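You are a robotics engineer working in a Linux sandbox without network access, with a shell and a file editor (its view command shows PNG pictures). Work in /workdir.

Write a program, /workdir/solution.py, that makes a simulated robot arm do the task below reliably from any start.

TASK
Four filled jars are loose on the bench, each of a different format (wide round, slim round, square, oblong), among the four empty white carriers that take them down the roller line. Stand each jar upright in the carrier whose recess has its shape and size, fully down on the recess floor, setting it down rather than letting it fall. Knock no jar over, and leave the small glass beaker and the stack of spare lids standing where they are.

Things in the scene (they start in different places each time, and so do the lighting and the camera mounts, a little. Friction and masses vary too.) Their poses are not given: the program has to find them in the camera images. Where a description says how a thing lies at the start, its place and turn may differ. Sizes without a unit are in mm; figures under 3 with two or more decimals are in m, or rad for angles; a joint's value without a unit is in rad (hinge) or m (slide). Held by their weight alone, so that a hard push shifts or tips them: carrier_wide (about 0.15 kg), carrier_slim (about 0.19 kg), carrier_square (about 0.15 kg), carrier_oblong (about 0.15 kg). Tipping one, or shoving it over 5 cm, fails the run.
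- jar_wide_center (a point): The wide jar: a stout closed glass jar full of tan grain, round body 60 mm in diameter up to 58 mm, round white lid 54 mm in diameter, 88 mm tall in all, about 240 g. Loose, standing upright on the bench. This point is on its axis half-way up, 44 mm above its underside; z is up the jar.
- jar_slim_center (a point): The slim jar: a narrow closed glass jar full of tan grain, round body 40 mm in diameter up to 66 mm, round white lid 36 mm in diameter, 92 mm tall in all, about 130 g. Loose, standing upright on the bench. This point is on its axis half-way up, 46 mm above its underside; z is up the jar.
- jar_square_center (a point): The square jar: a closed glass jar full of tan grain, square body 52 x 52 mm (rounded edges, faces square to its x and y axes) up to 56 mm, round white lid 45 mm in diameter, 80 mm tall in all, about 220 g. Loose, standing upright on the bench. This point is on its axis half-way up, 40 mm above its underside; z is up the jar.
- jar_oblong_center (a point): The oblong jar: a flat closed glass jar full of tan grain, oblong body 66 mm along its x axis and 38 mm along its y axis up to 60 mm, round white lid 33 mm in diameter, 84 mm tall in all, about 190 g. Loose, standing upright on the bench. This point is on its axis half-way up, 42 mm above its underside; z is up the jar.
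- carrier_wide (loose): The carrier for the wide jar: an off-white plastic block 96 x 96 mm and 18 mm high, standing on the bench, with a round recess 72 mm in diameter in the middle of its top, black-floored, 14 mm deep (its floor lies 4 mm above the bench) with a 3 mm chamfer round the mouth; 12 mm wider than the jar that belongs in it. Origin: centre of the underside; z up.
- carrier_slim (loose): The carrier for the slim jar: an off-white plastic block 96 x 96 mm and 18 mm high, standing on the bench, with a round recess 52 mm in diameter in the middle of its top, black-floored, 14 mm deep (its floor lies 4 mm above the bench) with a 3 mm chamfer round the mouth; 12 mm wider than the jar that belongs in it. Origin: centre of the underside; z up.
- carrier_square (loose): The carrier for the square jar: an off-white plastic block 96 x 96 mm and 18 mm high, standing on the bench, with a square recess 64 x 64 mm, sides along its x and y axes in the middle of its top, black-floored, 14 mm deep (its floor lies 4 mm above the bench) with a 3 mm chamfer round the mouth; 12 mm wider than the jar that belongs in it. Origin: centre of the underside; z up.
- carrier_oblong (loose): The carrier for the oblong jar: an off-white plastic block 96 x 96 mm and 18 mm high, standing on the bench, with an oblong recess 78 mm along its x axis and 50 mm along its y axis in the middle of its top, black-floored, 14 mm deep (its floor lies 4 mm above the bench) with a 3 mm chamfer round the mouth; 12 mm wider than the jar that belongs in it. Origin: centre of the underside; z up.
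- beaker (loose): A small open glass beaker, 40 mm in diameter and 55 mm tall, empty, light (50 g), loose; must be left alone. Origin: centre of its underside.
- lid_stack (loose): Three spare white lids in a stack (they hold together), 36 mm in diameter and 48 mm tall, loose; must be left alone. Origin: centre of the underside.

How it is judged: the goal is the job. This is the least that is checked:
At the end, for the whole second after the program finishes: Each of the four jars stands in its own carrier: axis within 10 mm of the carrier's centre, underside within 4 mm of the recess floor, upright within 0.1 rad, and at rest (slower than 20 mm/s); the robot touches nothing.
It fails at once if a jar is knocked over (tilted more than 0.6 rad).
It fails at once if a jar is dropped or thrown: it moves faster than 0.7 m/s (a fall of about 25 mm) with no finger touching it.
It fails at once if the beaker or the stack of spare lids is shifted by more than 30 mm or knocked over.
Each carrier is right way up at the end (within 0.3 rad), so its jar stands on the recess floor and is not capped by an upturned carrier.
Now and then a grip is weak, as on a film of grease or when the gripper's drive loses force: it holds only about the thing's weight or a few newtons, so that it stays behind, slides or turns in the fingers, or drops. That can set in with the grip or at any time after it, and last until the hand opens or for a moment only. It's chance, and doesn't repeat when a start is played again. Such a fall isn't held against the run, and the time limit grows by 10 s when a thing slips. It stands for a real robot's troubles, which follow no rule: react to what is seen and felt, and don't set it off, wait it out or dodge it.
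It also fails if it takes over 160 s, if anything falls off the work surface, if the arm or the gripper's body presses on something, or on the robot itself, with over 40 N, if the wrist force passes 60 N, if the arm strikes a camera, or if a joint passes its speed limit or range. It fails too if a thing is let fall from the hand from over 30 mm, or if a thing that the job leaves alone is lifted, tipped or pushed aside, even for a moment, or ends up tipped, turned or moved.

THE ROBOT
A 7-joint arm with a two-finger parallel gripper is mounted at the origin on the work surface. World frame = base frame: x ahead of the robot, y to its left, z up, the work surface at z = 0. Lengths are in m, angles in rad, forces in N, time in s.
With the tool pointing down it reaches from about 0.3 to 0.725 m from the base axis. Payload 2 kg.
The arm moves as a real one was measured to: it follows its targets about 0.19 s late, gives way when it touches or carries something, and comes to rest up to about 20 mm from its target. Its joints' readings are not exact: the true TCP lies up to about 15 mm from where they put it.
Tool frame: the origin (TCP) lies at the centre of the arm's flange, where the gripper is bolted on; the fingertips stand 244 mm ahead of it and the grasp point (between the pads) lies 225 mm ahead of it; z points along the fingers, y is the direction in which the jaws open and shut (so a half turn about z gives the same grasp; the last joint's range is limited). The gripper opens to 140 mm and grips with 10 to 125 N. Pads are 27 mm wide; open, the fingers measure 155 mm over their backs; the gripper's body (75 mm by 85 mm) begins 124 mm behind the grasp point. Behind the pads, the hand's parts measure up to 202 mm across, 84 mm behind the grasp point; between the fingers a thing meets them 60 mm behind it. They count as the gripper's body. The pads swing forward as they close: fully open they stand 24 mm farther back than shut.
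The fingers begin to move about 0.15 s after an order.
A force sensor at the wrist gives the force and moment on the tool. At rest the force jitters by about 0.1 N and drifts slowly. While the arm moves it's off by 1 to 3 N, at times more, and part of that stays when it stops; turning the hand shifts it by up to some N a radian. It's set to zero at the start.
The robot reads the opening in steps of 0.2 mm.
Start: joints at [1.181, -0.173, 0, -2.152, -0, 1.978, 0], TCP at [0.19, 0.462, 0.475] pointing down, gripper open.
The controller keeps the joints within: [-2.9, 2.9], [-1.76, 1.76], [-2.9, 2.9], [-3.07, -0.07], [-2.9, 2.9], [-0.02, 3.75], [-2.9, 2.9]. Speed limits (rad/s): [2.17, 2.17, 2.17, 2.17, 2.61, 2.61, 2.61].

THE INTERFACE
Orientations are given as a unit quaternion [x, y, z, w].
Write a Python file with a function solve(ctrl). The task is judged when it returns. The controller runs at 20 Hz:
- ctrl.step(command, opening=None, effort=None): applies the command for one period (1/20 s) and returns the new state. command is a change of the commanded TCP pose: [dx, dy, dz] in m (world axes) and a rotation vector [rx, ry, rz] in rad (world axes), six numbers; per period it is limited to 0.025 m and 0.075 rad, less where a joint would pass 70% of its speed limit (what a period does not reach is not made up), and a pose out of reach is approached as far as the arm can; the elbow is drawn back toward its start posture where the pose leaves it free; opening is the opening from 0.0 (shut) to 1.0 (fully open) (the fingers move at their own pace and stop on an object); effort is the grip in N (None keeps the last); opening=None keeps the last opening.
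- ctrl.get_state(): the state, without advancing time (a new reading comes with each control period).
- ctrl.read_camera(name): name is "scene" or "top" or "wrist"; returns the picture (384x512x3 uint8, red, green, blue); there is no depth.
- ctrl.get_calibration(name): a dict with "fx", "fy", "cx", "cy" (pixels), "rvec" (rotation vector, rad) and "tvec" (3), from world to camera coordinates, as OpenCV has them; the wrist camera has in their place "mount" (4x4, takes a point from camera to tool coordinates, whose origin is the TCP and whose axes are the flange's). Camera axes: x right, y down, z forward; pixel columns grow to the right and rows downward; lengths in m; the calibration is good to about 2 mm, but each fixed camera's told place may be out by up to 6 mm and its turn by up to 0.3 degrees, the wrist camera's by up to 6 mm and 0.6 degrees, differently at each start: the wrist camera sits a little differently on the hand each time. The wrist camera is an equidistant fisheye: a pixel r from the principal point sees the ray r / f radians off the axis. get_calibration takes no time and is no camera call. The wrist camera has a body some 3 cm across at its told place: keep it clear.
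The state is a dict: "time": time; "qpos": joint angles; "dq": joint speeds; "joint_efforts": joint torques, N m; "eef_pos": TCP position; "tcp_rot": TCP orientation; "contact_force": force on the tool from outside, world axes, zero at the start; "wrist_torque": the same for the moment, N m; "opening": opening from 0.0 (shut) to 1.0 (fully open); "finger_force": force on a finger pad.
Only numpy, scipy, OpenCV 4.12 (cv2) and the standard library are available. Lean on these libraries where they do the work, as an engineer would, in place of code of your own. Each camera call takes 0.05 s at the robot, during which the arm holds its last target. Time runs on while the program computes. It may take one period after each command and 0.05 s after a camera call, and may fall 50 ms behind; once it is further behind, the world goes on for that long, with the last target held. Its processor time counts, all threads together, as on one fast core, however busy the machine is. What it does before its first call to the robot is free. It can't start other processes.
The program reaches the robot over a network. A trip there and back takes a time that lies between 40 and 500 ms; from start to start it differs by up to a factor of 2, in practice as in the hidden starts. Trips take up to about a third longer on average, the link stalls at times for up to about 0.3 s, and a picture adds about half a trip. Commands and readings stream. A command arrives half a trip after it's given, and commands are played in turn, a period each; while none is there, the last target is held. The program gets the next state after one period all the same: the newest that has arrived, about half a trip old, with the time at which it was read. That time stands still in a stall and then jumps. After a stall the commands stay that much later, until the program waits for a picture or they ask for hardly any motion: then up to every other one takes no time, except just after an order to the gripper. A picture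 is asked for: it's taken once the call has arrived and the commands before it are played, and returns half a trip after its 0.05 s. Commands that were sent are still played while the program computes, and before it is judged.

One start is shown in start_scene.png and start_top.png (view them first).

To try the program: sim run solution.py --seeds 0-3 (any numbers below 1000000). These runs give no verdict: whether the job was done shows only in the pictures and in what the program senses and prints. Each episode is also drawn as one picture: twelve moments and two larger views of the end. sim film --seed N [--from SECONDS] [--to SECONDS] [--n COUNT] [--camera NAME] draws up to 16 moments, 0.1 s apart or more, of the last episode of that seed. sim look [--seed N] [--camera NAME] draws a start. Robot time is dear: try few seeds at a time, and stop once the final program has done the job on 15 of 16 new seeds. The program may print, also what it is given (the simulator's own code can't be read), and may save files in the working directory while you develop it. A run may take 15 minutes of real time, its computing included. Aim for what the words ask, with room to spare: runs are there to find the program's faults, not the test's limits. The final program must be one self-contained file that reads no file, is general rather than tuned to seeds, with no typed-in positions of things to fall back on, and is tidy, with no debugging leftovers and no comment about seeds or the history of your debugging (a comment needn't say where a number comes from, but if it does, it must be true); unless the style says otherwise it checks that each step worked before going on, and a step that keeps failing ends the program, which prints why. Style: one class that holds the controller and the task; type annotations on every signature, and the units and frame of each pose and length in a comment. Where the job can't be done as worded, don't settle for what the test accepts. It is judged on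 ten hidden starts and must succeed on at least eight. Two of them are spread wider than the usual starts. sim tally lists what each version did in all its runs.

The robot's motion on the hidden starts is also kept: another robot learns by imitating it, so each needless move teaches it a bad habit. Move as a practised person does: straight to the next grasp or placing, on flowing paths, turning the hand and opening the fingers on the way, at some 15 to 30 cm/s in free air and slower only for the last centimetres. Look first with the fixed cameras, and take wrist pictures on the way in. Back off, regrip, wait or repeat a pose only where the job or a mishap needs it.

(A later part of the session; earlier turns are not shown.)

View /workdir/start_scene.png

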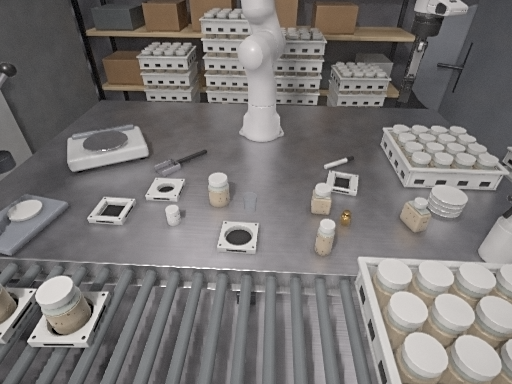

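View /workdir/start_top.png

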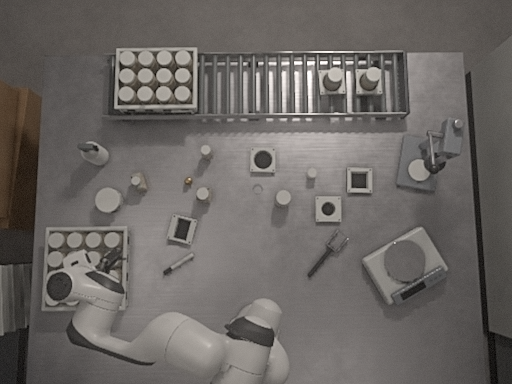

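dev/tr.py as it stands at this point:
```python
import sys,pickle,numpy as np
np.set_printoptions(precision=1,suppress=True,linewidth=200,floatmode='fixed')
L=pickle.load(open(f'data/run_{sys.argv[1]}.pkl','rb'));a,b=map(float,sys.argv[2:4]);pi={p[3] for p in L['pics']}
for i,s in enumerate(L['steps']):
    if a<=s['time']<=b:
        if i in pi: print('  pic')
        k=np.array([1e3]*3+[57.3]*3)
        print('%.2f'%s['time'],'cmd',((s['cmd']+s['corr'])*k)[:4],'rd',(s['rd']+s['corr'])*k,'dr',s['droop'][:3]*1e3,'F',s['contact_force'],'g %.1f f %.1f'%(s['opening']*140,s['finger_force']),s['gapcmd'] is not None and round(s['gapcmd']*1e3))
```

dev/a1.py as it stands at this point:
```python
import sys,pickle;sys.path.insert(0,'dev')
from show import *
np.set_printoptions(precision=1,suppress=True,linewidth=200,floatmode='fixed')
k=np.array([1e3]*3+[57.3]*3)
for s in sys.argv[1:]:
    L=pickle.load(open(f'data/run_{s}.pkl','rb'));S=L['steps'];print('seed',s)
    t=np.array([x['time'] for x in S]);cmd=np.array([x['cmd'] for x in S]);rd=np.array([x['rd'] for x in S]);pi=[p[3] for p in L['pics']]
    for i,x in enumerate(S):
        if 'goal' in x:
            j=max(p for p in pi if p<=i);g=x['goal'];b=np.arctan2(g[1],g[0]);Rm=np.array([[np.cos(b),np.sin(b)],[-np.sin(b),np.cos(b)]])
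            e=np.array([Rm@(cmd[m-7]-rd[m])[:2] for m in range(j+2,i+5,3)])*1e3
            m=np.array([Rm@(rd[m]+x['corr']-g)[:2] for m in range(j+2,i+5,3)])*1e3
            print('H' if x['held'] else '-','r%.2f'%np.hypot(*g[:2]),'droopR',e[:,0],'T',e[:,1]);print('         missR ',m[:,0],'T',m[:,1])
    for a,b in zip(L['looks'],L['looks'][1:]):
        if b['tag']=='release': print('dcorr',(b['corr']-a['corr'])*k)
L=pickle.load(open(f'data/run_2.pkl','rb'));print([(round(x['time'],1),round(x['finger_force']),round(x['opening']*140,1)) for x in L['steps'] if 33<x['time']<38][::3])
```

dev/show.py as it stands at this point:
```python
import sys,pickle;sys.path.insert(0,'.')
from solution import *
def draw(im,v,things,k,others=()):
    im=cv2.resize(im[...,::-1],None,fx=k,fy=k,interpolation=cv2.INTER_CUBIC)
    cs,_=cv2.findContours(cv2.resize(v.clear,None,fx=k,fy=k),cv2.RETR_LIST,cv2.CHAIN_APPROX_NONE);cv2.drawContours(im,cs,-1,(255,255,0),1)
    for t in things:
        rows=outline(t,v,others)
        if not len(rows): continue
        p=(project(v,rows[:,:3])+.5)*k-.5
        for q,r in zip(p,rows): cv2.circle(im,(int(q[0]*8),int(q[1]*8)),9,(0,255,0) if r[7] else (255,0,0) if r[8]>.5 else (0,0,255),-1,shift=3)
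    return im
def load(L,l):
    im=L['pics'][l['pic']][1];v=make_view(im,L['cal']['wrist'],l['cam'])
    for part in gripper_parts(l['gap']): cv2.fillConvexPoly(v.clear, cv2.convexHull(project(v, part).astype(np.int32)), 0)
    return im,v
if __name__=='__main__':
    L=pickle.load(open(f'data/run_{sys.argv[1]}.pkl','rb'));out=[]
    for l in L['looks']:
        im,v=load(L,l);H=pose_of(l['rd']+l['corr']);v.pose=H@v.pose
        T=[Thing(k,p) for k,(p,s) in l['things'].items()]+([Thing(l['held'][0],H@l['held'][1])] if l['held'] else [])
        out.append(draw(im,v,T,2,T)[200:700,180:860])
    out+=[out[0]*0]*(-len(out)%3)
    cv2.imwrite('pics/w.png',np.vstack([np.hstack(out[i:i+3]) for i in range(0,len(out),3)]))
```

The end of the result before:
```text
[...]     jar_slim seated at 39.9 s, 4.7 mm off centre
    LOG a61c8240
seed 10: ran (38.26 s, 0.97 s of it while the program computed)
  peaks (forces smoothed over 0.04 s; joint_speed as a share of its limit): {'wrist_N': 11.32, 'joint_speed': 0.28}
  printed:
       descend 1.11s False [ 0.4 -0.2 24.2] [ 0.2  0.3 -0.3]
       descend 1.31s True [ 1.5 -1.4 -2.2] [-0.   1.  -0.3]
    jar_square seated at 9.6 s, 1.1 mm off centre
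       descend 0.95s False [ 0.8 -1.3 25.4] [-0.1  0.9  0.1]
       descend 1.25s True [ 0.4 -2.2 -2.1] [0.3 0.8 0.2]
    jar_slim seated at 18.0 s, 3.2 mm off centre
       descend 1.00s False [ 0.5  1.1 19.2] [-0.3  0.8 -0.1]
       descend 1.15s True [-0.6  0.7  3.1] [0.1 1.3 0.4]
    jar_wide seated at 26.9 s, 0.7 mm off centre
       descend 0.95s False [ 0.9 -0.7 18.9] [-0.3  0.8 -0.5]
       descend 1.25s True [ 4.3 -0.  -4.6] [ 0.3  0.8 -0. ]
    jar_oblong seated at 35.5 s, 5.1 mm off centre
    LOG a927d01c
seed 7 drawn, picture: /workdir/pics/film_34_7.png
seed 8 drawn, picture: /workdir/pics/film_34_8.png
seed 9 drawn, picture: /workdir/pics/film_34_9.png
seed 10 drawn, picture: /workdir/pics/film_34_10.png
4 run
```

```bash
cd /workdir; grep -A3 "WEAK" dev/last.txt | cut -c1-220; python3 dev/tr.py 8 29.8 30.5; echo; python3 dev/tr.py 9 7.4 9.6; echo;  python3 dev/tr.py 9 32.7 35.2
```

```text
    30.05 WEAK True 17.9 37.2
    30.10 WEAK False 47.4 35.8
    30.8 look carrier_oblong 0.87 moved [-0.4 -0.1] -0.2 corr [-11.   -1.1  -7.9] [1.2 1.8 0.2] held 0.41 [  3.1   0.  -38.9] [  6.6  -0.1 -48. ] [-0.2  0.3  0. ] gap 35.8
       descend 1.45s True [ 1.4  0.3 -7.5] [-0.   0.9 -0.4]
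    jar_oblong seated at 32.6 s, 0.4 mm off centre
--
    7.92 WEAK True 7.6 65.7
    jar_oblong at 7.9 s: the grip is too weak to lift it
       descend 0.10s False [ -0.3  -1.  -12.8] [-0.2  0.4  0.9]
       descend 0.00s False [3.3 3.2 5.2] [ 0.9 -0.2  0.8]
--
    33.07 WEAK True 16.8 39.2
    jar_slim at 33.1 s: the grip is too weak to lift it
    33.37 WEAK False 40.0 38.1
       descend 0.80s True [ 2.4  4.3 -9.2] [-0.5  0.6  0.1]
       descend 0.05s False [ 1.2 -0.6 -0.5] [-0.   0.2  0.6]
    38.2 look carrier_slim 0.74 moved [ 0.1 -0.3] -0.3 corr [-2.2  6.2 -4.4] [1.  0.9 0.1] held 0.56 [ -2.3  -0.  -38.2] [ -0.6  -0.  -41.2] [ 0.  -0.6  0. ] gap 38.1
29.80 cmd [542.2 108.1 120.9   7.0] rd [501.1  92.5 117.5  27.8  -1.2  -0.1] dr [5.9 1.2 4.0] F [-1.0  0.5 -2.0] g 36.3 f 40.5 False
29.85 cmd [547.7 110.2 120.9   4.0] rd [506.8  94.4 117.1  24.8  -1.2  -0.1] dr [5.9 1.2 4.0] F [-1.4  0.7 -1.6] g 36.3 f 40.5 False
29.90 cmd [553.2 112.2 120.9   1.0] rd [512.5  96.3 116.7  21.7  -1.2  -0.2] dr [5.9 1.2 4.0] F [-0.9  1.4 -1.9] g 36.3 f 40.6 False
29.95 cmd [558.5 114.2 120.9  -1.9] rd [518.2  98.1 116.4  18.7  -1.2  -0.2] dr [5.9 1.2 4.0] F [-1.6  1.8 -1.9] g 36.3 f 40.6 False
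30.00 cmd [563.5 116.1 120.9  -4.6] rd [523.9  99.9 116.2  15.7  -1.2  -0.3] dr [5.9 1.2 4.0] F [-1.3  1.3 -2.0] g 36.3 f 40.3 False
30.05 cmd [567.8 117.7 120.9  -6.9] rd [529.6 101.6 116.1  12.7  -1.2  -0.3] dr [5.9 1.2 4.0] F [-0.9  1.8 -1.2] g 37.2 f 17.9 False
30.10 cmd [571.4 119.1 120.7  -8.9] rd [535.3 103.2 116.1   9.7  -1.2  -0.3] dr [5.9 1.2 4.0] F [-0.8  2.6 -2.0] g 35.8 f 47.4 False
30.15 cmd [574.2 120.2 120.0 -10.4] rd [540.8 104.8 116.0   6.7  -1.2  -0.3] dr [5.9 1.2 4.0] F [-0.6  2.4 -2.3] g 35.8 f 47.4 False
30.20 cmd [576.1 120.9 118.3 -11.5] rd [546.4 106.3 116.0   3.7  -1.2  -0.4] dr [5.9 1.2 4.0] F [-1.0  2.0 -1.8] g 35.8 f 47.4 False
30.25 cmd [577.3 121.3 115.2 -12.1] rd [551.8 107.8 115.9   0.9  -1.1  -0.4] dr [5.9 1.2 4.0] F [-0.5  2.5 -2.6] g 35.8 f 47.4 False
30.30 cmd [577.9 121.6 111.1 -12.4] rd [556.9 109.2 115.8  -1.7  -1.1  -0.4] dr [5.9 1.2 4.0] F [-1.8  2.2 -1.4] g 35.8 f 47.4 False
30.35 cmd [578.1 121.6 106.6 -12.6] rd [561.7 110.4 115.6  -4.0  -1.1  -0.4] dr [5.9 1.2 4.0] F [-0.6  2.8 -1.6] g 35.8 f 47.4 False
30.40 cmd [578.2 121.7 102.5 -12.6] rd [566.0 111.5 115.1  -6.0  -1.1  -0.4] dr [5.9 1.2 4.0] F [-0.4  2.7 -1.5] g 35.8 f 47.4 False
30.45 cmd [578.2 121.7  99.5 -12.6] rd [569.6 112.4 114.1  -7.6  -1.1  -0.4] dr [5.9 1.2 4.0] F [-0.4  3.0 -1.1] g 35.8 f 47.4 False
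30.50 cmd [578.2 121.7  97.7 -12.6] rd [572.3 113.1 112.4  -8.8  -1.1  -0.4] dr [5.9 1.2 4.0] F [-0.1  2.7 -1.6] g 35.8 f 47.4 False

7.42 cmd [ 508.0 -407.3   41.5   28.8] rd [ 507.1 -401.4   38.4   27.5    0.6    0.9] dr [ 0.6 -5.3  2.9] F [-0.5 -1.0 -0.9] g 83.0 f 0.0 0
7.47 cmd [ 508.0 -407.3   41.5   28.8] rd [ 507.1 -401.5   37.9   27.6    0.6    0.9] dr [ 0.6 -5.3  2.9] F [-0.7 -0.6 -0.6] g 78.7 f 0.0 0
7.52 cmd [ 508.0 -407.3   41.5   28.8] rd [ 507.2 -401.8   37.7   27.7    0.5    0.9] dr [ 0.6 -5.3  2.9] F [-0.6 -1.1 -0.5] g 74.3 f 0.0 0
7.57 cmd [ 508.0 -407.3   41.5   28.8] rd [ 507.2 -402.0   37.4   27.8    0.5    0.9] dr [ 0.6 -5.3  2.9] F [-0.8 -0.4  0.3] g 70.0 f 0.6 0
7.62 cmd [ 508.0 -407.3   41.5   28.8] rd [ 507.6 -402.8   37.4   27.8    0.4    0.8] dr [ 0.6 -5.3  2.9] F [-4.7  4.0 22.3] g 65.9 f 16.0 0
7.67 cmd [ 508.0 -407.3   41.5   28.8] rd [ 508.4 -403.2   39.1   27.9    0.3    0.7] dr [ 0.6 -5.3  2.9] F [-0.3 -1.1 -0.7] g 64.5 f 43.3 0
7.72 cmd [ 508.0 -407.3   41.8   28.8] rd [ 508.3 -403.1   39.0   28.0    0.3    0.8] dr [ 5.6 -2.2  4.0] F [-0.3 -0.9 -2.3] g 64.5 f 43.3 False
7.77 cmd [ 508.0 -407.3   43.4   28.8] rd [ 507.9 -402.6   38.2   28.1    0.3    0.9] dr [ 5.6 -2.2  4.0] F [-0.4 -0.5 -2.5] g 64.5 f 43.3 False
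7.82 cmd [ 508.0 -407.3   47.2   28.8] rd [ 507.9 -402.8   38.0   28.2    0.3    0.8] dr [ 5.6 -2.2  4.0] F [-0.8  0.1 -0.1] g 64.5 f 45.0 False
7.87 cmd [ 508.0 -407.3   53.4   28.8] rd [ 507.9 -402.7   37.8   28.3    0.3    0.9] dr [ 5.6 -2.2  4.0] F [-0.7 -0.6  0.7] g 64.8 f 42.2 False
7.92 cmd [ 508.0 -407.3   61.7   28.8] rd [ 507.8 -402.7   37.6   28.4    0.3    0.9] dr [ 5.6 -2.2  4.0] F [-0.8 -0.7 -0.2] g 65.7 f 7.6 False
7.97 cmd [ 509.3 -406.3   61.7   28.8] rd [ 507.7 -402.7   37.4   28.4    0.3    0.9] dr [ 5.1 -2.4  4.0] F [-0.4 -0.8  0.1] g 65.9 f 5.0 False
8.02 cmd [ 510.3 -405.8   61.7   28.8] rd [ 507.6 -402.8   37.2   28.5    0.4    0.9] dr [ 4.7 -2.6  4.0] F [-0.4 -0.8 -0.4] g 65.9 f 4.6 False
8.07 cmd [ 510.3 -405.8   52.7   28.8] rd [ 507.6 -403.0   37.4   28.6    0.4    0.9] dr [ 4.3 -2.7  2.0] F [-0.4 -0.7 -1.2] g 65.9 f 4.6 84
8.12 cmd [ 510.3 -405.8   43.7   28.8] rd [ 507.7 -403.3   38.3   28.7    0.3    0.8] dr [ 4.3 -2.7  2.0] F [-1.0 -0.5 -1.8] g 65.9 f 4.5 84
8.17 cmd [ 510.3 -405.8   39.2   28.8] rd [ 508.3 -404.0   40.4   28.9    0.2    0.7] dr [ 4.3 -2.7  2.0] F [-1.3 -0.4 -1.2] g 65.9 f 4.3 84
8.22 cmd [ 510.3 -405.8   39.2   28.8] rd [ 509.5 -404.6   43.4   29.0    0.0    0.5] dr [ 4.3 -2.7  2.0] F [-0.6 -0.5 -1.1] g 65.9 f 3.9 84
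  pic
8.53 cmd [ 510.3 -405.8   39.2   28.8] rd [ 510.6 -400.8   41.3   29.4   -0.0    1.0] dr [ 3.8 -2.9  1.8] F [-0.8 -0.9 -0.3] g 83.9 f 0.0 80
8.58 cmd [ 510.3 -405.8   39.2   28.8] rd [ 509.9 -400.4   39.8   29.4    0.1    1.0] dr [ 3.8 -2.9  1.8] F [-0.9 -0.5 -0.6] g 83.9 f 0.0 75
8.63 cmd [ 510.3 -405.8   39.2   28.8] rd [ 509.5 -400.3   38.8   29.4    0.1    1.1] dr [ 3.8 -2.9  1.8] F [-0.8 -0.1 -0.5] g 83.9 f 0.0 71
8.68 cmd [ 510.3 -405.8   39.2   28.8] rd [ 509.2 -400.2   38.2   29.4    0.2    1.1] dr [ 3.8 -2.9  1.8] F [-0.6 -0.6 -0.6] g 83.9 f 0.0 66
8.73 cmd [ 510.3 -405.8   39.2   28.8] rd [ 509.1 -400.2   38.0   29.4    0.2    1.2] dr [ 3.8 -2.9  1.8] F [-0.6 -0.4 -0.3] g 83.9 f 0.0 62
8.78 cmd [ 510.3 -405.8   39.2   28.8] rd [ 509.1 -400.2   38.0   29.4    0.2    1.1] dr [ 3.8 -2.9  1.8] F [-0.3 -0.6 -0.0] g 83.0 f 0.0 0
8.82 cmd [ 510.3 -405.8   39.2   28.8] rd [ 509.1 -400.2   38.0   29.5    0.2    1.1] dr [ 3.8 -2.9  1.8] F [-0.4 -0.3 -0.4] g 79.8 f 0.0 0
8.88 cmd [ 510.3 -405.8   39.2   28.8] rd [ 509.4 -400.4   37.9   29.5    0.2    1.1] dr [ 3.8 -2.9  1.8] F [-0.1 -0.3  0.7] g 74.3 f 1.4 0
8.93 cmd [ 510.3 -405.8   39.2   28.8] rd [ 509.8 -401.0   38.0   29.6    0.1    1.0] dr [ 3.8 -2.9  1.8] F [-0.4 -0.6 -0.4] g 70.0 f 0.0 0
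8.98 cmd [ 510.3 -405.8   39.2   28.8] rd [ 510.1 -401.4   38.0   29.6    0.0    1.0] dr [ 3.8 -2.9  1.8] F [-3.7  3.2 22.0] g 65.9 f 15.3 0
9.03 cmd [ 510.3 -405.8   39.2   28.8] rd [ 510.7 -401.8   39.4   29.6   -0.1    0.9] dr [ 3.8 -2.9  1.8] F [-0.2 -0.8 -0.8] g 64.5 f 43.1 0
9.08 cmd [ 510.3 -405.8   39.5   28.8] rd [ 510.6 -401.5   39.0   29.7   -0.1    0.9] dr [ 5.6 -2.2  4.0] F [-0.7 -0.5 -2.1] g 64.5 f 43.1 False
9.13 cmd [ 510.3 -405.8   41.0   28.8] rd [ 510.4 -401.3   38.5   29.7   -0.0    1.0] dr [ 5.6 -2.2  4.0] F [-0.1 -1.3 -0.6] g 64.5 f 43.2 False
9.18 cmd [ 510.3 -405.8   44.4   28.8] rd [ 510.4 -401.3   38.4   29.7   -0.0    1.0] dr [ 5.6 -2.2  4.0] F [-1.1  0.4  5.1] g 64.5 f 43.9 False
9.23 cmd [ 510.3 -405.8   50.1   28.8] rd [ 510.4 -401.3   38.4   29.7   -0.0    1.0] dr [ 5.6 -2.2  4.0] F [-0.9 -0.2  3.7] g 64.5 f 43.8 False
9.28 cmd [ 510.3 -405.8   57.8   28.8] rd [ 510.4 -401.3   38.4   29.7   -0.0    1.0] dr [ 5.6 -2.2  4.0] F [-0.9 -0.1  3.7] g 64.5 f 43.8 False
9.33 cmd [ 510.3 -405.8   66.6   28.8] rd [ 510.4 -401.3   38.4   29.7    0.0    1.0] dr [ 5.6 -2.2  4.0] F [-1.0 -0.2  3.3] g 64.5 f 43.8 False
9.38 cmd [ 510.3 -405.7   75.7   28.8] rd [ 510.4 -401.3   38.5   29.7    0.0    0.9] dr [ 5.6 -2.2  4.0] F [-0.4 -0.6  1.8] g 64.5 f 43.6 False
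9.43 cmd [ 510.5 -405.5   84.9   28.6] rd [ 510.5 -401.4   38.5   29.7    0.0    0.9] dr [ 5.6 -2.2  4.0] F [-0.3 -0.8 -0.5] g 64.5 f 43.4 False
9.48 cmd [ 510.8 -405.0   94.0   28.3] rd [ 510.4 -401.5   38.7   29.7    0.0    0.9] dr [ 5.6 -2.2  4.0] F [-0.5 -0.7 -2.4] g 64.5 f 43.2 False
9.53 cmd [ 511.3 -404.1  102.8   27.6] rd [ 510.5 -401.9   39.4   29.7    0.0    0.8] dr [ 5.6 -2.2  4.0] F [-0.7 -0.8 -3.4] g 64.5 f 43.2 False
9.58 cmd [ 512.3 -402.5  110.4   26.6] rd [ 511.2 -402.8   41.5   29.8   -0.1    0.7] dr [ 5.6 -2.2  4.0] F [-1.2 -0.8 -4.1] g 64.5 f 43.2 False

32.72 cmd [ 547.7 -118.7   41.1   10.6] rd [ 544.2 -119.9   39.5    9.8    1.0   -0.7] dr [ 4.4 -0.4  2.5] F [-1.0 -0.8 -0.1] g 48.3 f 0.0 0
32.77 cmd [ 547.7 -118.7   41.1   10.6] rd [ 544.3 -119.8   39.5    9.8    1.0   -0.6] dr [ 4.4 -0.4  2.5] F [-0.9 -1.1  0.1] g 44.0 f 0.0 0
32.82 cmd [ 547.7 -118.7   41.1   10.6] rd [ 544.5 -119.7   39.5    9.8    0.9   -0.6] dr [ 4.4 -0.4  2.5] F [-2.5  0.0  5.8] g 39.7 f 8.5 0
32.87 cmd [ 547.7 -118.7   41.1   10.6] rd [ 545.2 -119.6   40.1    9.8    0.8   -0.6] dr [ 4.4 -0.4  2.5] F [-0.6 -0.8  0.0] g 38.3 f 39.5 0
32.92 cmd [ 547.7 -118.7   41.4   10.6] rd [ 545.1 -119.4   39.9    9.8    0.8   -0.5] dr [4.8 3.7 4.0] F [-0.5 -1.2 -1.5] g 38.3 f 39.5 False
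32.97 cmd [ 547.7 -118.7   43.0   10.6] rd [ 545.0 -119.3   39.8    9.8    0.8   -0.5] dr [4.8 3.7 4.0] F [-0.6 -1.3  0.6] g 38.3 f 39.7 False
33.02 cmd [ 547.7 -118.7   46.7   10.6] rd [ 545.1 -119.2   39.7    9.8    0.8   -0.5] dr [4.8 3.7 4.0] F [-1.1 -1.3  1.1] g 38.3 f 39.8 False
33.07 cmd [ 547.7 -118.7   52.9   10.6] rd [ 545.1 -119.3   39.7    9.8    0.8   -0.4] dr [4.8 3.7 4.0] F [-0.5 -1.5 -1.3] g 39.2 f 16.8 False
33.12 cmd [ 547.5 -117.5   53.2   10.6] rd [ 545.0 -119.1   39.6    9.8    0.8   -0.4] dr [4.6 3.4 3.5] F [-1.0 -1.5 -0.4] g 39.7 f 8.3 False
33.17 cmd [ 547.3 -116.7   53.2   10.7] rd [ 545.0 -119.1   39.5    9.7    0.8   -0.4] dr [4.4 3.1 3.1] F [-0.7 -1.8  0.2] g 39.9 f 7.4 False
33.22 cmd [ 547.2 -116.2   51.7   10.7] rd [ 545.0 -119.1   39.5    9.7    0.8   -0.3] dr [4.2 2.9 3.0] F [-0.7 -1.5  0.5] g 39.9 f 7.2 False
33.27 cmd [ 547.0 -115.9   50.2   10.8] rd [ 545.1 -119.1   39.6    9.7    0.8   -0.3] dr [4.1 2.6 3.0] F [-0.8 -1.4 -1.4] g 39.9 f 7.1 False
33.32 cmd [ 546.8 -115.8   48.7   10.9] rd [ 545.3 -119.0   40.1    9.7    0.7   -0.3] dr [4.0 2.4 3.0] F [-1.0 -1.3 -0.9] g 39.9 f 6.8 False
33.37 cmd [ 546.7 -115.8   47.2   11.0] rd [ 546.0 -118.7   41.1    9.7    0.6   -0.3] dr [3.8 2.2 3.1] F [-1.6 -0.9 -1.8] g 38.1 f 40.0 False
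33.42 cmd [ 546.5 -115.8   45.7   11.0] rd [ 546.9 -118.1   42.6    9.8    0.5   -0.2] dr [3.6 2.1 3.3] F [-1.4 -1.0 -1.4] g 38.1 f 39.9 False
33.47 cmd [ 546.3 -115.8   44.2   11.1] rd [ 547.5 -117.4   43.4    9.8    0.4   -0.2] dr [3.4 2.0 4.4] F [-1.0 -1.2 -1.2] g 38.1 f 39.9 False
33.52 cmd [ 546.1 -115.9   42.7   11.1] rd [ 547.8 -116.5   43.6    9.9    0.3   -0.2] dr [3.0 1.9 4.8] F [-0.6 -1.3 -0.9] g 38.1 f 39.9 False
33.57 cmd [ 545.8 -115.9   41.2   11.2] rd [ 547.9 -115.7   43.5   10.0    0.3   -0.1] dr [2.7 1.8 4.9] F [-0.9 -0.8 -1.4] g 38.1 f 39.9 False
33.62 cmd [ 545.6 -116.1   39.7   11.2] rd [ 548.0 -115.1   43.4   10.0    0.3   -0.1] dr [2.4 1.6 5.0] F [-0.7 -0.7 -1.0] g 38.1 f 39.9 False
33.67 cmd [ 545.3 -116.2   38.2   11.2] rd [ 547.8 -114.6   43.2   10.0    0.4   -0.1] dr [2.1 1.4 5.0] F [-0.6 -0.8 -1.1] g 38.1 f 39.9 False
33.72 cmd [ 545.0 -116.4   36.7   11.3] rd [ 547.3 -114.2   42.8   10.1    0.4   -0.0] dr [1.8 1.2 4.9] F [-0.6 -0.8 -0.8] g 38.1 f 39.9 False
33.77 cmd [ 544.7 -116.5   35.2   11.3] rd [ 546.6 -113.9   42.2   10.1    0.5    0.0] dr [1.5 0.9 4.8] F [-0.7 -1.0 -0.8] g 38.1 f 39.9 False
33.82 cmd [ 544.5 -116.8   33.7   11.3] rd [ 545.6 -113.7   41.4   10.1    0.6    0.1] dr [1.4 0.7 4.6] F [-0.6 -0.9 -0.9] g 38.1 f 39.9 False
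33.87 cmd [ 544.3 -117.0   32.2   11.4] rd [ 544.9 -113.6   40.8   10.1    0.6    0.1] dr [1.3 0.4 4.5] F [-2.0 -0.5  3.3] g 38.1 f 40.2 False
33.92 cmd [ 544.3 -117.0   36.4   11.4] rd [ 545.0 -113.6   40.8   10.1    0.6    0.1] dr [1.3 0.4 2.0] F [-1.6 -0.8  3.5] g 38.1 f 40.3 56
33.97 cmd [ 544.3 -117.0   40.7   11.4] rd [ 545.0 -113.7   40.8   10.1    0.6    0.1] dr [1.3 0.4 2.0] F [-2.1 -0.5  5.4] g 38.1 f 40.4 56
34.02 cmd [ 544.3 -117.0   42.8   11.4] rd [ 545.0 -113.7   40.8   10.1    0.6    0.2] dr [1.3 0.4 2.0] F [-2.5 -0.2  6.2] g 38.1 f 40.5 56
34.07 cmd [ 544.3 -117.0   42.8   11.4] rd [ 545.0 -113.7   40.7   10.1    0.6    0.2] dr [1.3 0.4 2.0] F [-2.7 -0.1  7.2] g 38.1 f 40.6 56
  pic
34.38 cmd [ 545.3 -115.3   40.0   11.3] rd [ 545.4 -113.7   37.5   10.1    0.2    0.6] dr [1.2 0.1 2.0] F [-0.7 -1.2 -0.3] g 56.1 f 0.0 False
34.43 cmd [ 545.3 -115.3   40.0   11.3] rd [ 545.4 -113.8   37.5   10.1    0.2    0.6] dr [ 1.0 -0.1  2.1] F [-1.0 -0.9 -0.5] g 56.1 f 0.0 52
34.48 cmd [ 545.3 -115.3   40.0   11.3] rd [ 545.4 -113.8   37.5   10.1    0.2    0.6] dr [ 1.0 -0.1  2.1] F [-1.0 -0.9 -0.6] g 56.1 f 0.0 48
34.53 cmd [ 545.3 -115.3   40.0   11.3] rd [ 545.4 -113.8   37.5   10.1    0.2    0.6] dr [ 1.0 -0.1  2.1] F [-0.9 -0.8 -0.4] g 56.1 f 0.0 44
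34.58 cmd [ 545.3 -115.3   40.0   11.3] rd [ 545.4 -113.7   37.5   10.1    0.2    0.6] dr [ 1.0 -0.1  2.1] F [-0.7 -1.1 -0.5] g 56.1 f 0.0 40
34.63 cmd [ 545.3 -115.3   40.0   11.3] rd [ 545.5 -113.5   37.5   10.1    0.2    0.6] dr [ 1.0 -0.1  2.1] F [-0.9 -0.9 -0.2] g 56.1 f 0.0 36
34.68 cmd [ 545.3 -115.3   40.0   11.3] rd [ 545.5 -113.1   37.5   10.2    0.2    0.6] dr [ 1.0 -0.1  2.1] F [-0.7 -0.6 -0.2] g 55.2 f 0.0 0
34.73 cmd [ 545.3 -115.3   40.0   11.3] rd [ 545.6 -112.6   37.5   10.2    0.2    0.6] dr [ 1.0 -0.1  2.1] F [-0.5 -0.9 -0.5] g 51.3 f 0.0 0
34.78 cmd [ 545.3 -115.3   40.0   11.3] rd [ 545.7 -112.3   37.5   10.2    0.2    0.6] dr [ 1.0 -0.1  2.1] F [-0.8 -1.0 -0.5] g 47.2 f 0.0 0
34.83 cmd [ 545.3 -115.3   40.0   11.3] rd [ 545.8 -112.0   37.4   10.3    0.2    0.7] dr [ 1.0 -0.1  2.1] F [-0.5 -1.0 -0.5] g 43.3 f 0.0 0
34.88 cmd [ 545.3 -115.3   40.0   11.3] rd [ 545.8 -111.9   37.4   10.3    0.2    0.7] dr [ 1.0 -0.1  2.1] F [-2.3 -0.3  9.3] g 39.4 f 12.6 0
34.93 cmd [ 545.3 -115.3   40.0   11.3] rd [ 546.3 -111.9   38.2   10.3    0.1    0.7] dr [ 1.0 -0.1  2.1] F [-0.8 -1.2 -0.5] g 38.1 f 39.6 0
34.98 cmd [ 545.3 -115.3   40.3   11.3] rd [ 546.2 -111.8   38.1   10.3    0.1    0.7] dr [4.8 3.7 4.0] F [-0.4 -1.2 -1.5] g 38.1 f 39.6 False
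35.03 cmd [ 545.3 -115.3   41.9   11.3] rd [ 545.8 -111.7   37.8   10.3    0.2    0.7] dr [4.8 3.7 4.0] F [-0.2 -1.1  0.0] g 38.1 f 39.8 False
35.08 cmd [ 545.3 -115.3   45.6   11.3] rd [ 545.8 -111.7   37.8   10.3    0.2    0.7] dr [4.8 3.7 4.0] F [-0.2 -1.3  0.1] g 38.1 f 39.8 False
35.13 cmd [ 545.3 -115.3   51.7   11.3] rd [ 545.8 -111.7   37.8   10.3    0.2    0.7] dr [4.8 3.7 4.0] F [-0.4 -1.1  1.0] g 38.1 f 39.8 False
35.18 cmd [ 545.3 -115.3   59.9   11.3] rd [ 545.8 -111.7   37.8   10.2    0.2    0.8] dr [4.8 3.7 4.0] F [-0.5 -1.1  1.5] g 38.1 f 39.9 False
```

```bash
cd /workdir; sed -i '$d' dev/a1.py; python3 dev/a1.py 7 8 9 10 | grep -A1 "^H" | grep -v "^--" | cut -c1-150; python3 dev/show.py 8
```

View /workdir/pics/w.png

```text
H r0.50 droopR [4.8 3.9 3.2 4.9 6.2 5.6 4.8 4.9] T [-4.1 -4.4 -4.3 -3.5 -2.6 -2.2 -2.4 -2.5]
         missR  [ 1.8  2.7  3.0  0.9 -0.8 -0.7 -0.1 -0.1] T [ 3.1  3.4  3.5  2.4  0.9 -0.1 -0.3 -0.3]
H r0.54 droopR [11.0  9.9  9.0  9.6 10.2  8.8  8.4  7.6  7.5] T [-4.2 -4.6 -4.6 -4.8 -4.5 -4.2 -4.2 -4.5 -4.9]
         missR  [-9.4 -8.3 -4.9 -3.2 -2.5 -0.4  0.4  1.7  1.9] T [0.5 0.9 2.3 3.1 2.6 1.9 1.5 1.3 1.4]
H r0.57 droopR [7.6 7.3 5.4 5.6 5.7 4.7 5.3 5.5 5.0 4.5] T [ 1.5  2.2  0.5 -0.4 -1.2 -1.6 -1.4 -1.4 -1.7 -1.9]
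         missR  [4.5 4.8 4.3 2.1 1.3 1.9 1.0 0.5 0.7 1.1] T [6.1 5.5 3.8 2.4 2.4 2.4 1.9 1.5 1.4 1.3]
H r0.69 droopR [6.6 5.9 5.9 4.7 4.5 4.0 3.4 3.1] T [-2.4 -2.4 -2.4 -2.5 -2.8 -3.0 -3.3 -3.6]
         missR  [-0.1  0.6  0.4  1.6  1.7  2.2  2.5  2.5] T [2.1 2.1 2.0 1.9 1.8 1.7 1.7 1.7]
H r0.43 droopR [5.2 4.0 2.7 4.5 5.9 5.1 4.0 4.0] T [-1.9 -1.4 -1.2  0.3  1.2  1.2  1.2  1.6]
         missR  [ 2.5  3.6  4.1  1.7 -0.2 -0.1  0.6  0.7] T [ 4.3  3.8  2.2 -0.3 -1.8 -2.2 -2.2 -2.3]
H r0.62 droopR [9.6 8.6 7.0 6.1 5.1 5.0 4.2 4.0] T [-4.8 -4.8 -4.0 -3.8 -3.7 -3.6 -3.7 -4.0]
         missR  [-5.6 -4.5 -1.7  0.5  2.1  2.6  3.3  3.2] T [2.4 2.4 2.4 2.2 1.7 1.1 0.8 0.9]
H r0.47 droopR [7.2 4.7 3.9 6.2 6.3 6.4 6.4 5.9] T [-1.0 -1.7 -2.3 -2.4 -2.0 -1.5 -1.5 -2.0]
         missR  [-8.7 -6.2 -2.0 -1.3 -0.4 -0.3 -0.2  0.5] T [-5.0 -4.4 -1.6  0.8  1.1  0.8  0.6  1.0]
H r0.58 droopR [11.0  9.0  5.2  4.5  4.4  3.8  4.6  4.8  4.4  4.0  3.8] T [6.7 6.1 5.2 4.7 4.5 4.6 4.8 4.8 4.7 4.6 4.6]
         missR  [-3.4 -1.3  1.9  2.9  3.4  3.8  2.5  1.8  1.6  1.5  1.5] T [-7.7 -7.1 -5.2 -3.2 -1.9 -1.2 -0.8 -0.5 -0.3 -0.0  0.0]
H r0.65 droopR [7.1 6.1 3.1 3.6 4.4 3.9 2.6 3.1 4.4 4.7 4.0 2.2 2.9 3.0 2.7] T [ 0.4  0.1 -3.9 -4.0 -2.9 -3.4 -4.7 -5.0 -4.3 -3.9 -3.8 -3.4 -3.5 -3.4 
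         missR  [-5.1 -4.1 -0.5  0.4  0.2  0.6  1.7  1.1 -0.4 -0.9 -0.5  1.3  0.6  0.5  0.8] T [10.2 10.5  9.8  5.5  2.6  2.0  2.3  2.0  0.9  0.0 -0.4
H r0.65 droopR [6.8 6.4 5.5 5.1 5.7 5.2 5.1] T [-2.7 -2.5 -1.3 -1.1 -1.2 -1.0 -1.1]
         missR  [-3.1 -2.7 -0.5  0.7  0.5  1.1  1.1] T [ 1.6  1.5  0.6  0.2  0.0 -0.2 -0.2]
H r0.66 droopR [10.5  9.4  8.0  7.3  7.7  6.4  5.5  4.9  4.3] T [-2.1 -2.4 -2.2 -2.4 -2.0 -1.5 -1.1 -0.7 -0.7]
         missR  [-8.8 -7.8 -3.8 -1.0 -0.2  1.7  2.7  3.3  3.7] T [ 0.1  0.4  1.0  1.4  1.0  0.2 -0.4 -0.9 -1.0]
H r0.51 droopR [4.9 4.3 3.5 4.4 5.1 5.5 4.8] T [ 1.1  1.1  1.7  0.6 -0.5 -0.8 -0.9]
         missR  [-1.0 -0.4  1.4  1.0  0.3 -0.3  0.2] T [-5.2 -5.2 -3.7 -1.1  0.7  1.7  2.0]
H r0.56 droopR [ 6.3  6.0  5.7  3.6  3.4  4.0  4.1  3.6  3.1  2.4  2.4  2.6  1.7 -0.5 -0.7  1.2  1.1] T [ 1.1  1.5 -0.1  0.2  1.3  1.7  2.1  2.2  1.8 
         missR  [-0.5 -0.3 -0.4  1.7  2.1  1.7  1.5  1.7  2.2  2.8  2.8  2.6  3.6  4.9  4.5  2.1  1.5] T [ 4.8  4.4  3.3  1.3 -0.5 -1.2 -1.9 -1.9 -1.5
H r0.69 droopR [8.5 6.9 6.2 5.4 4.2 3.7 3.5 3.0 2.4] T [-1.2 -1.7 -0.4  0.8  1.7  2.4  3.1  3.4  3.8]
         missR  [-7.0 -5.5 -2.1  0.7  2.7  3.5  3.7  3.8  3.8] T [ 0.3  0.8 -0.2 -1.3 -2.3 -3.0 -3.5 -3.5 -3.4]
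H r0.47 droopR [9.4 8.7 5.3 5.5 5.4 5.4 5.7 5.2 4.4] T [0.3 1.2 1.2 1.6 1.3 1.0 1.1 1.2 1.3]
         missR  [-1.6 -0.9  1.6  1.5  1.9  1.7  1.2  1.4  1.9] T [ 8.2  7.3  3.6  0.2 -0.6 -0.7 -1.0 -0.9 -0.9]
H r0.64 droopR [10.1  7.9  8.2  9.9 10.6  9.4  8.8  8.8  7.9] T [-2.4 -2.8 -2.1 -1.7 -0.8 -0.1  0.2  0.7  1.1]
         missR  [-10.8  -8.6  -5.6  -4.1  -3.5  -1.7  -0.5   0.0   1.3] T [-0.4 -0.0  0.5  0.6 -0.4 -1.3 -1.7 -2.1 -2.3]
H r0.53 droopR [7.0 6.1 6.9 8.3 9.4 8.1 7.4 7.1 7.5] T [-2.2 -2.8 -2.5 -2.6 -2.6 -2.1 -2.2 -2.7 -3.0]
         missR  [-9.6 -8.7 -5.6 -3.7 -3.6 -1.7 -0.4  0.4  0.3] T [-1.7 -1.1 -0.0  1.1  1.3  0.7  0.8  1.0  1.2]
H r0.69 droopR [9.8 7.8 7.2 6.4 5.5 5.2 4.4 3.8 3.0] T [-1.6 -1.9 -1.6 -1.3 -0.8 -0.3  0.3  0.6  0.7]
         missR  [-6.4 -4.4 -2.2  0.2  1.8  2.4  3.2  3.6  3.9] T [ 0.5  0.8  0.8  0.5 -0.1 -0.8 -1.4 -1.7 -1.7]
```

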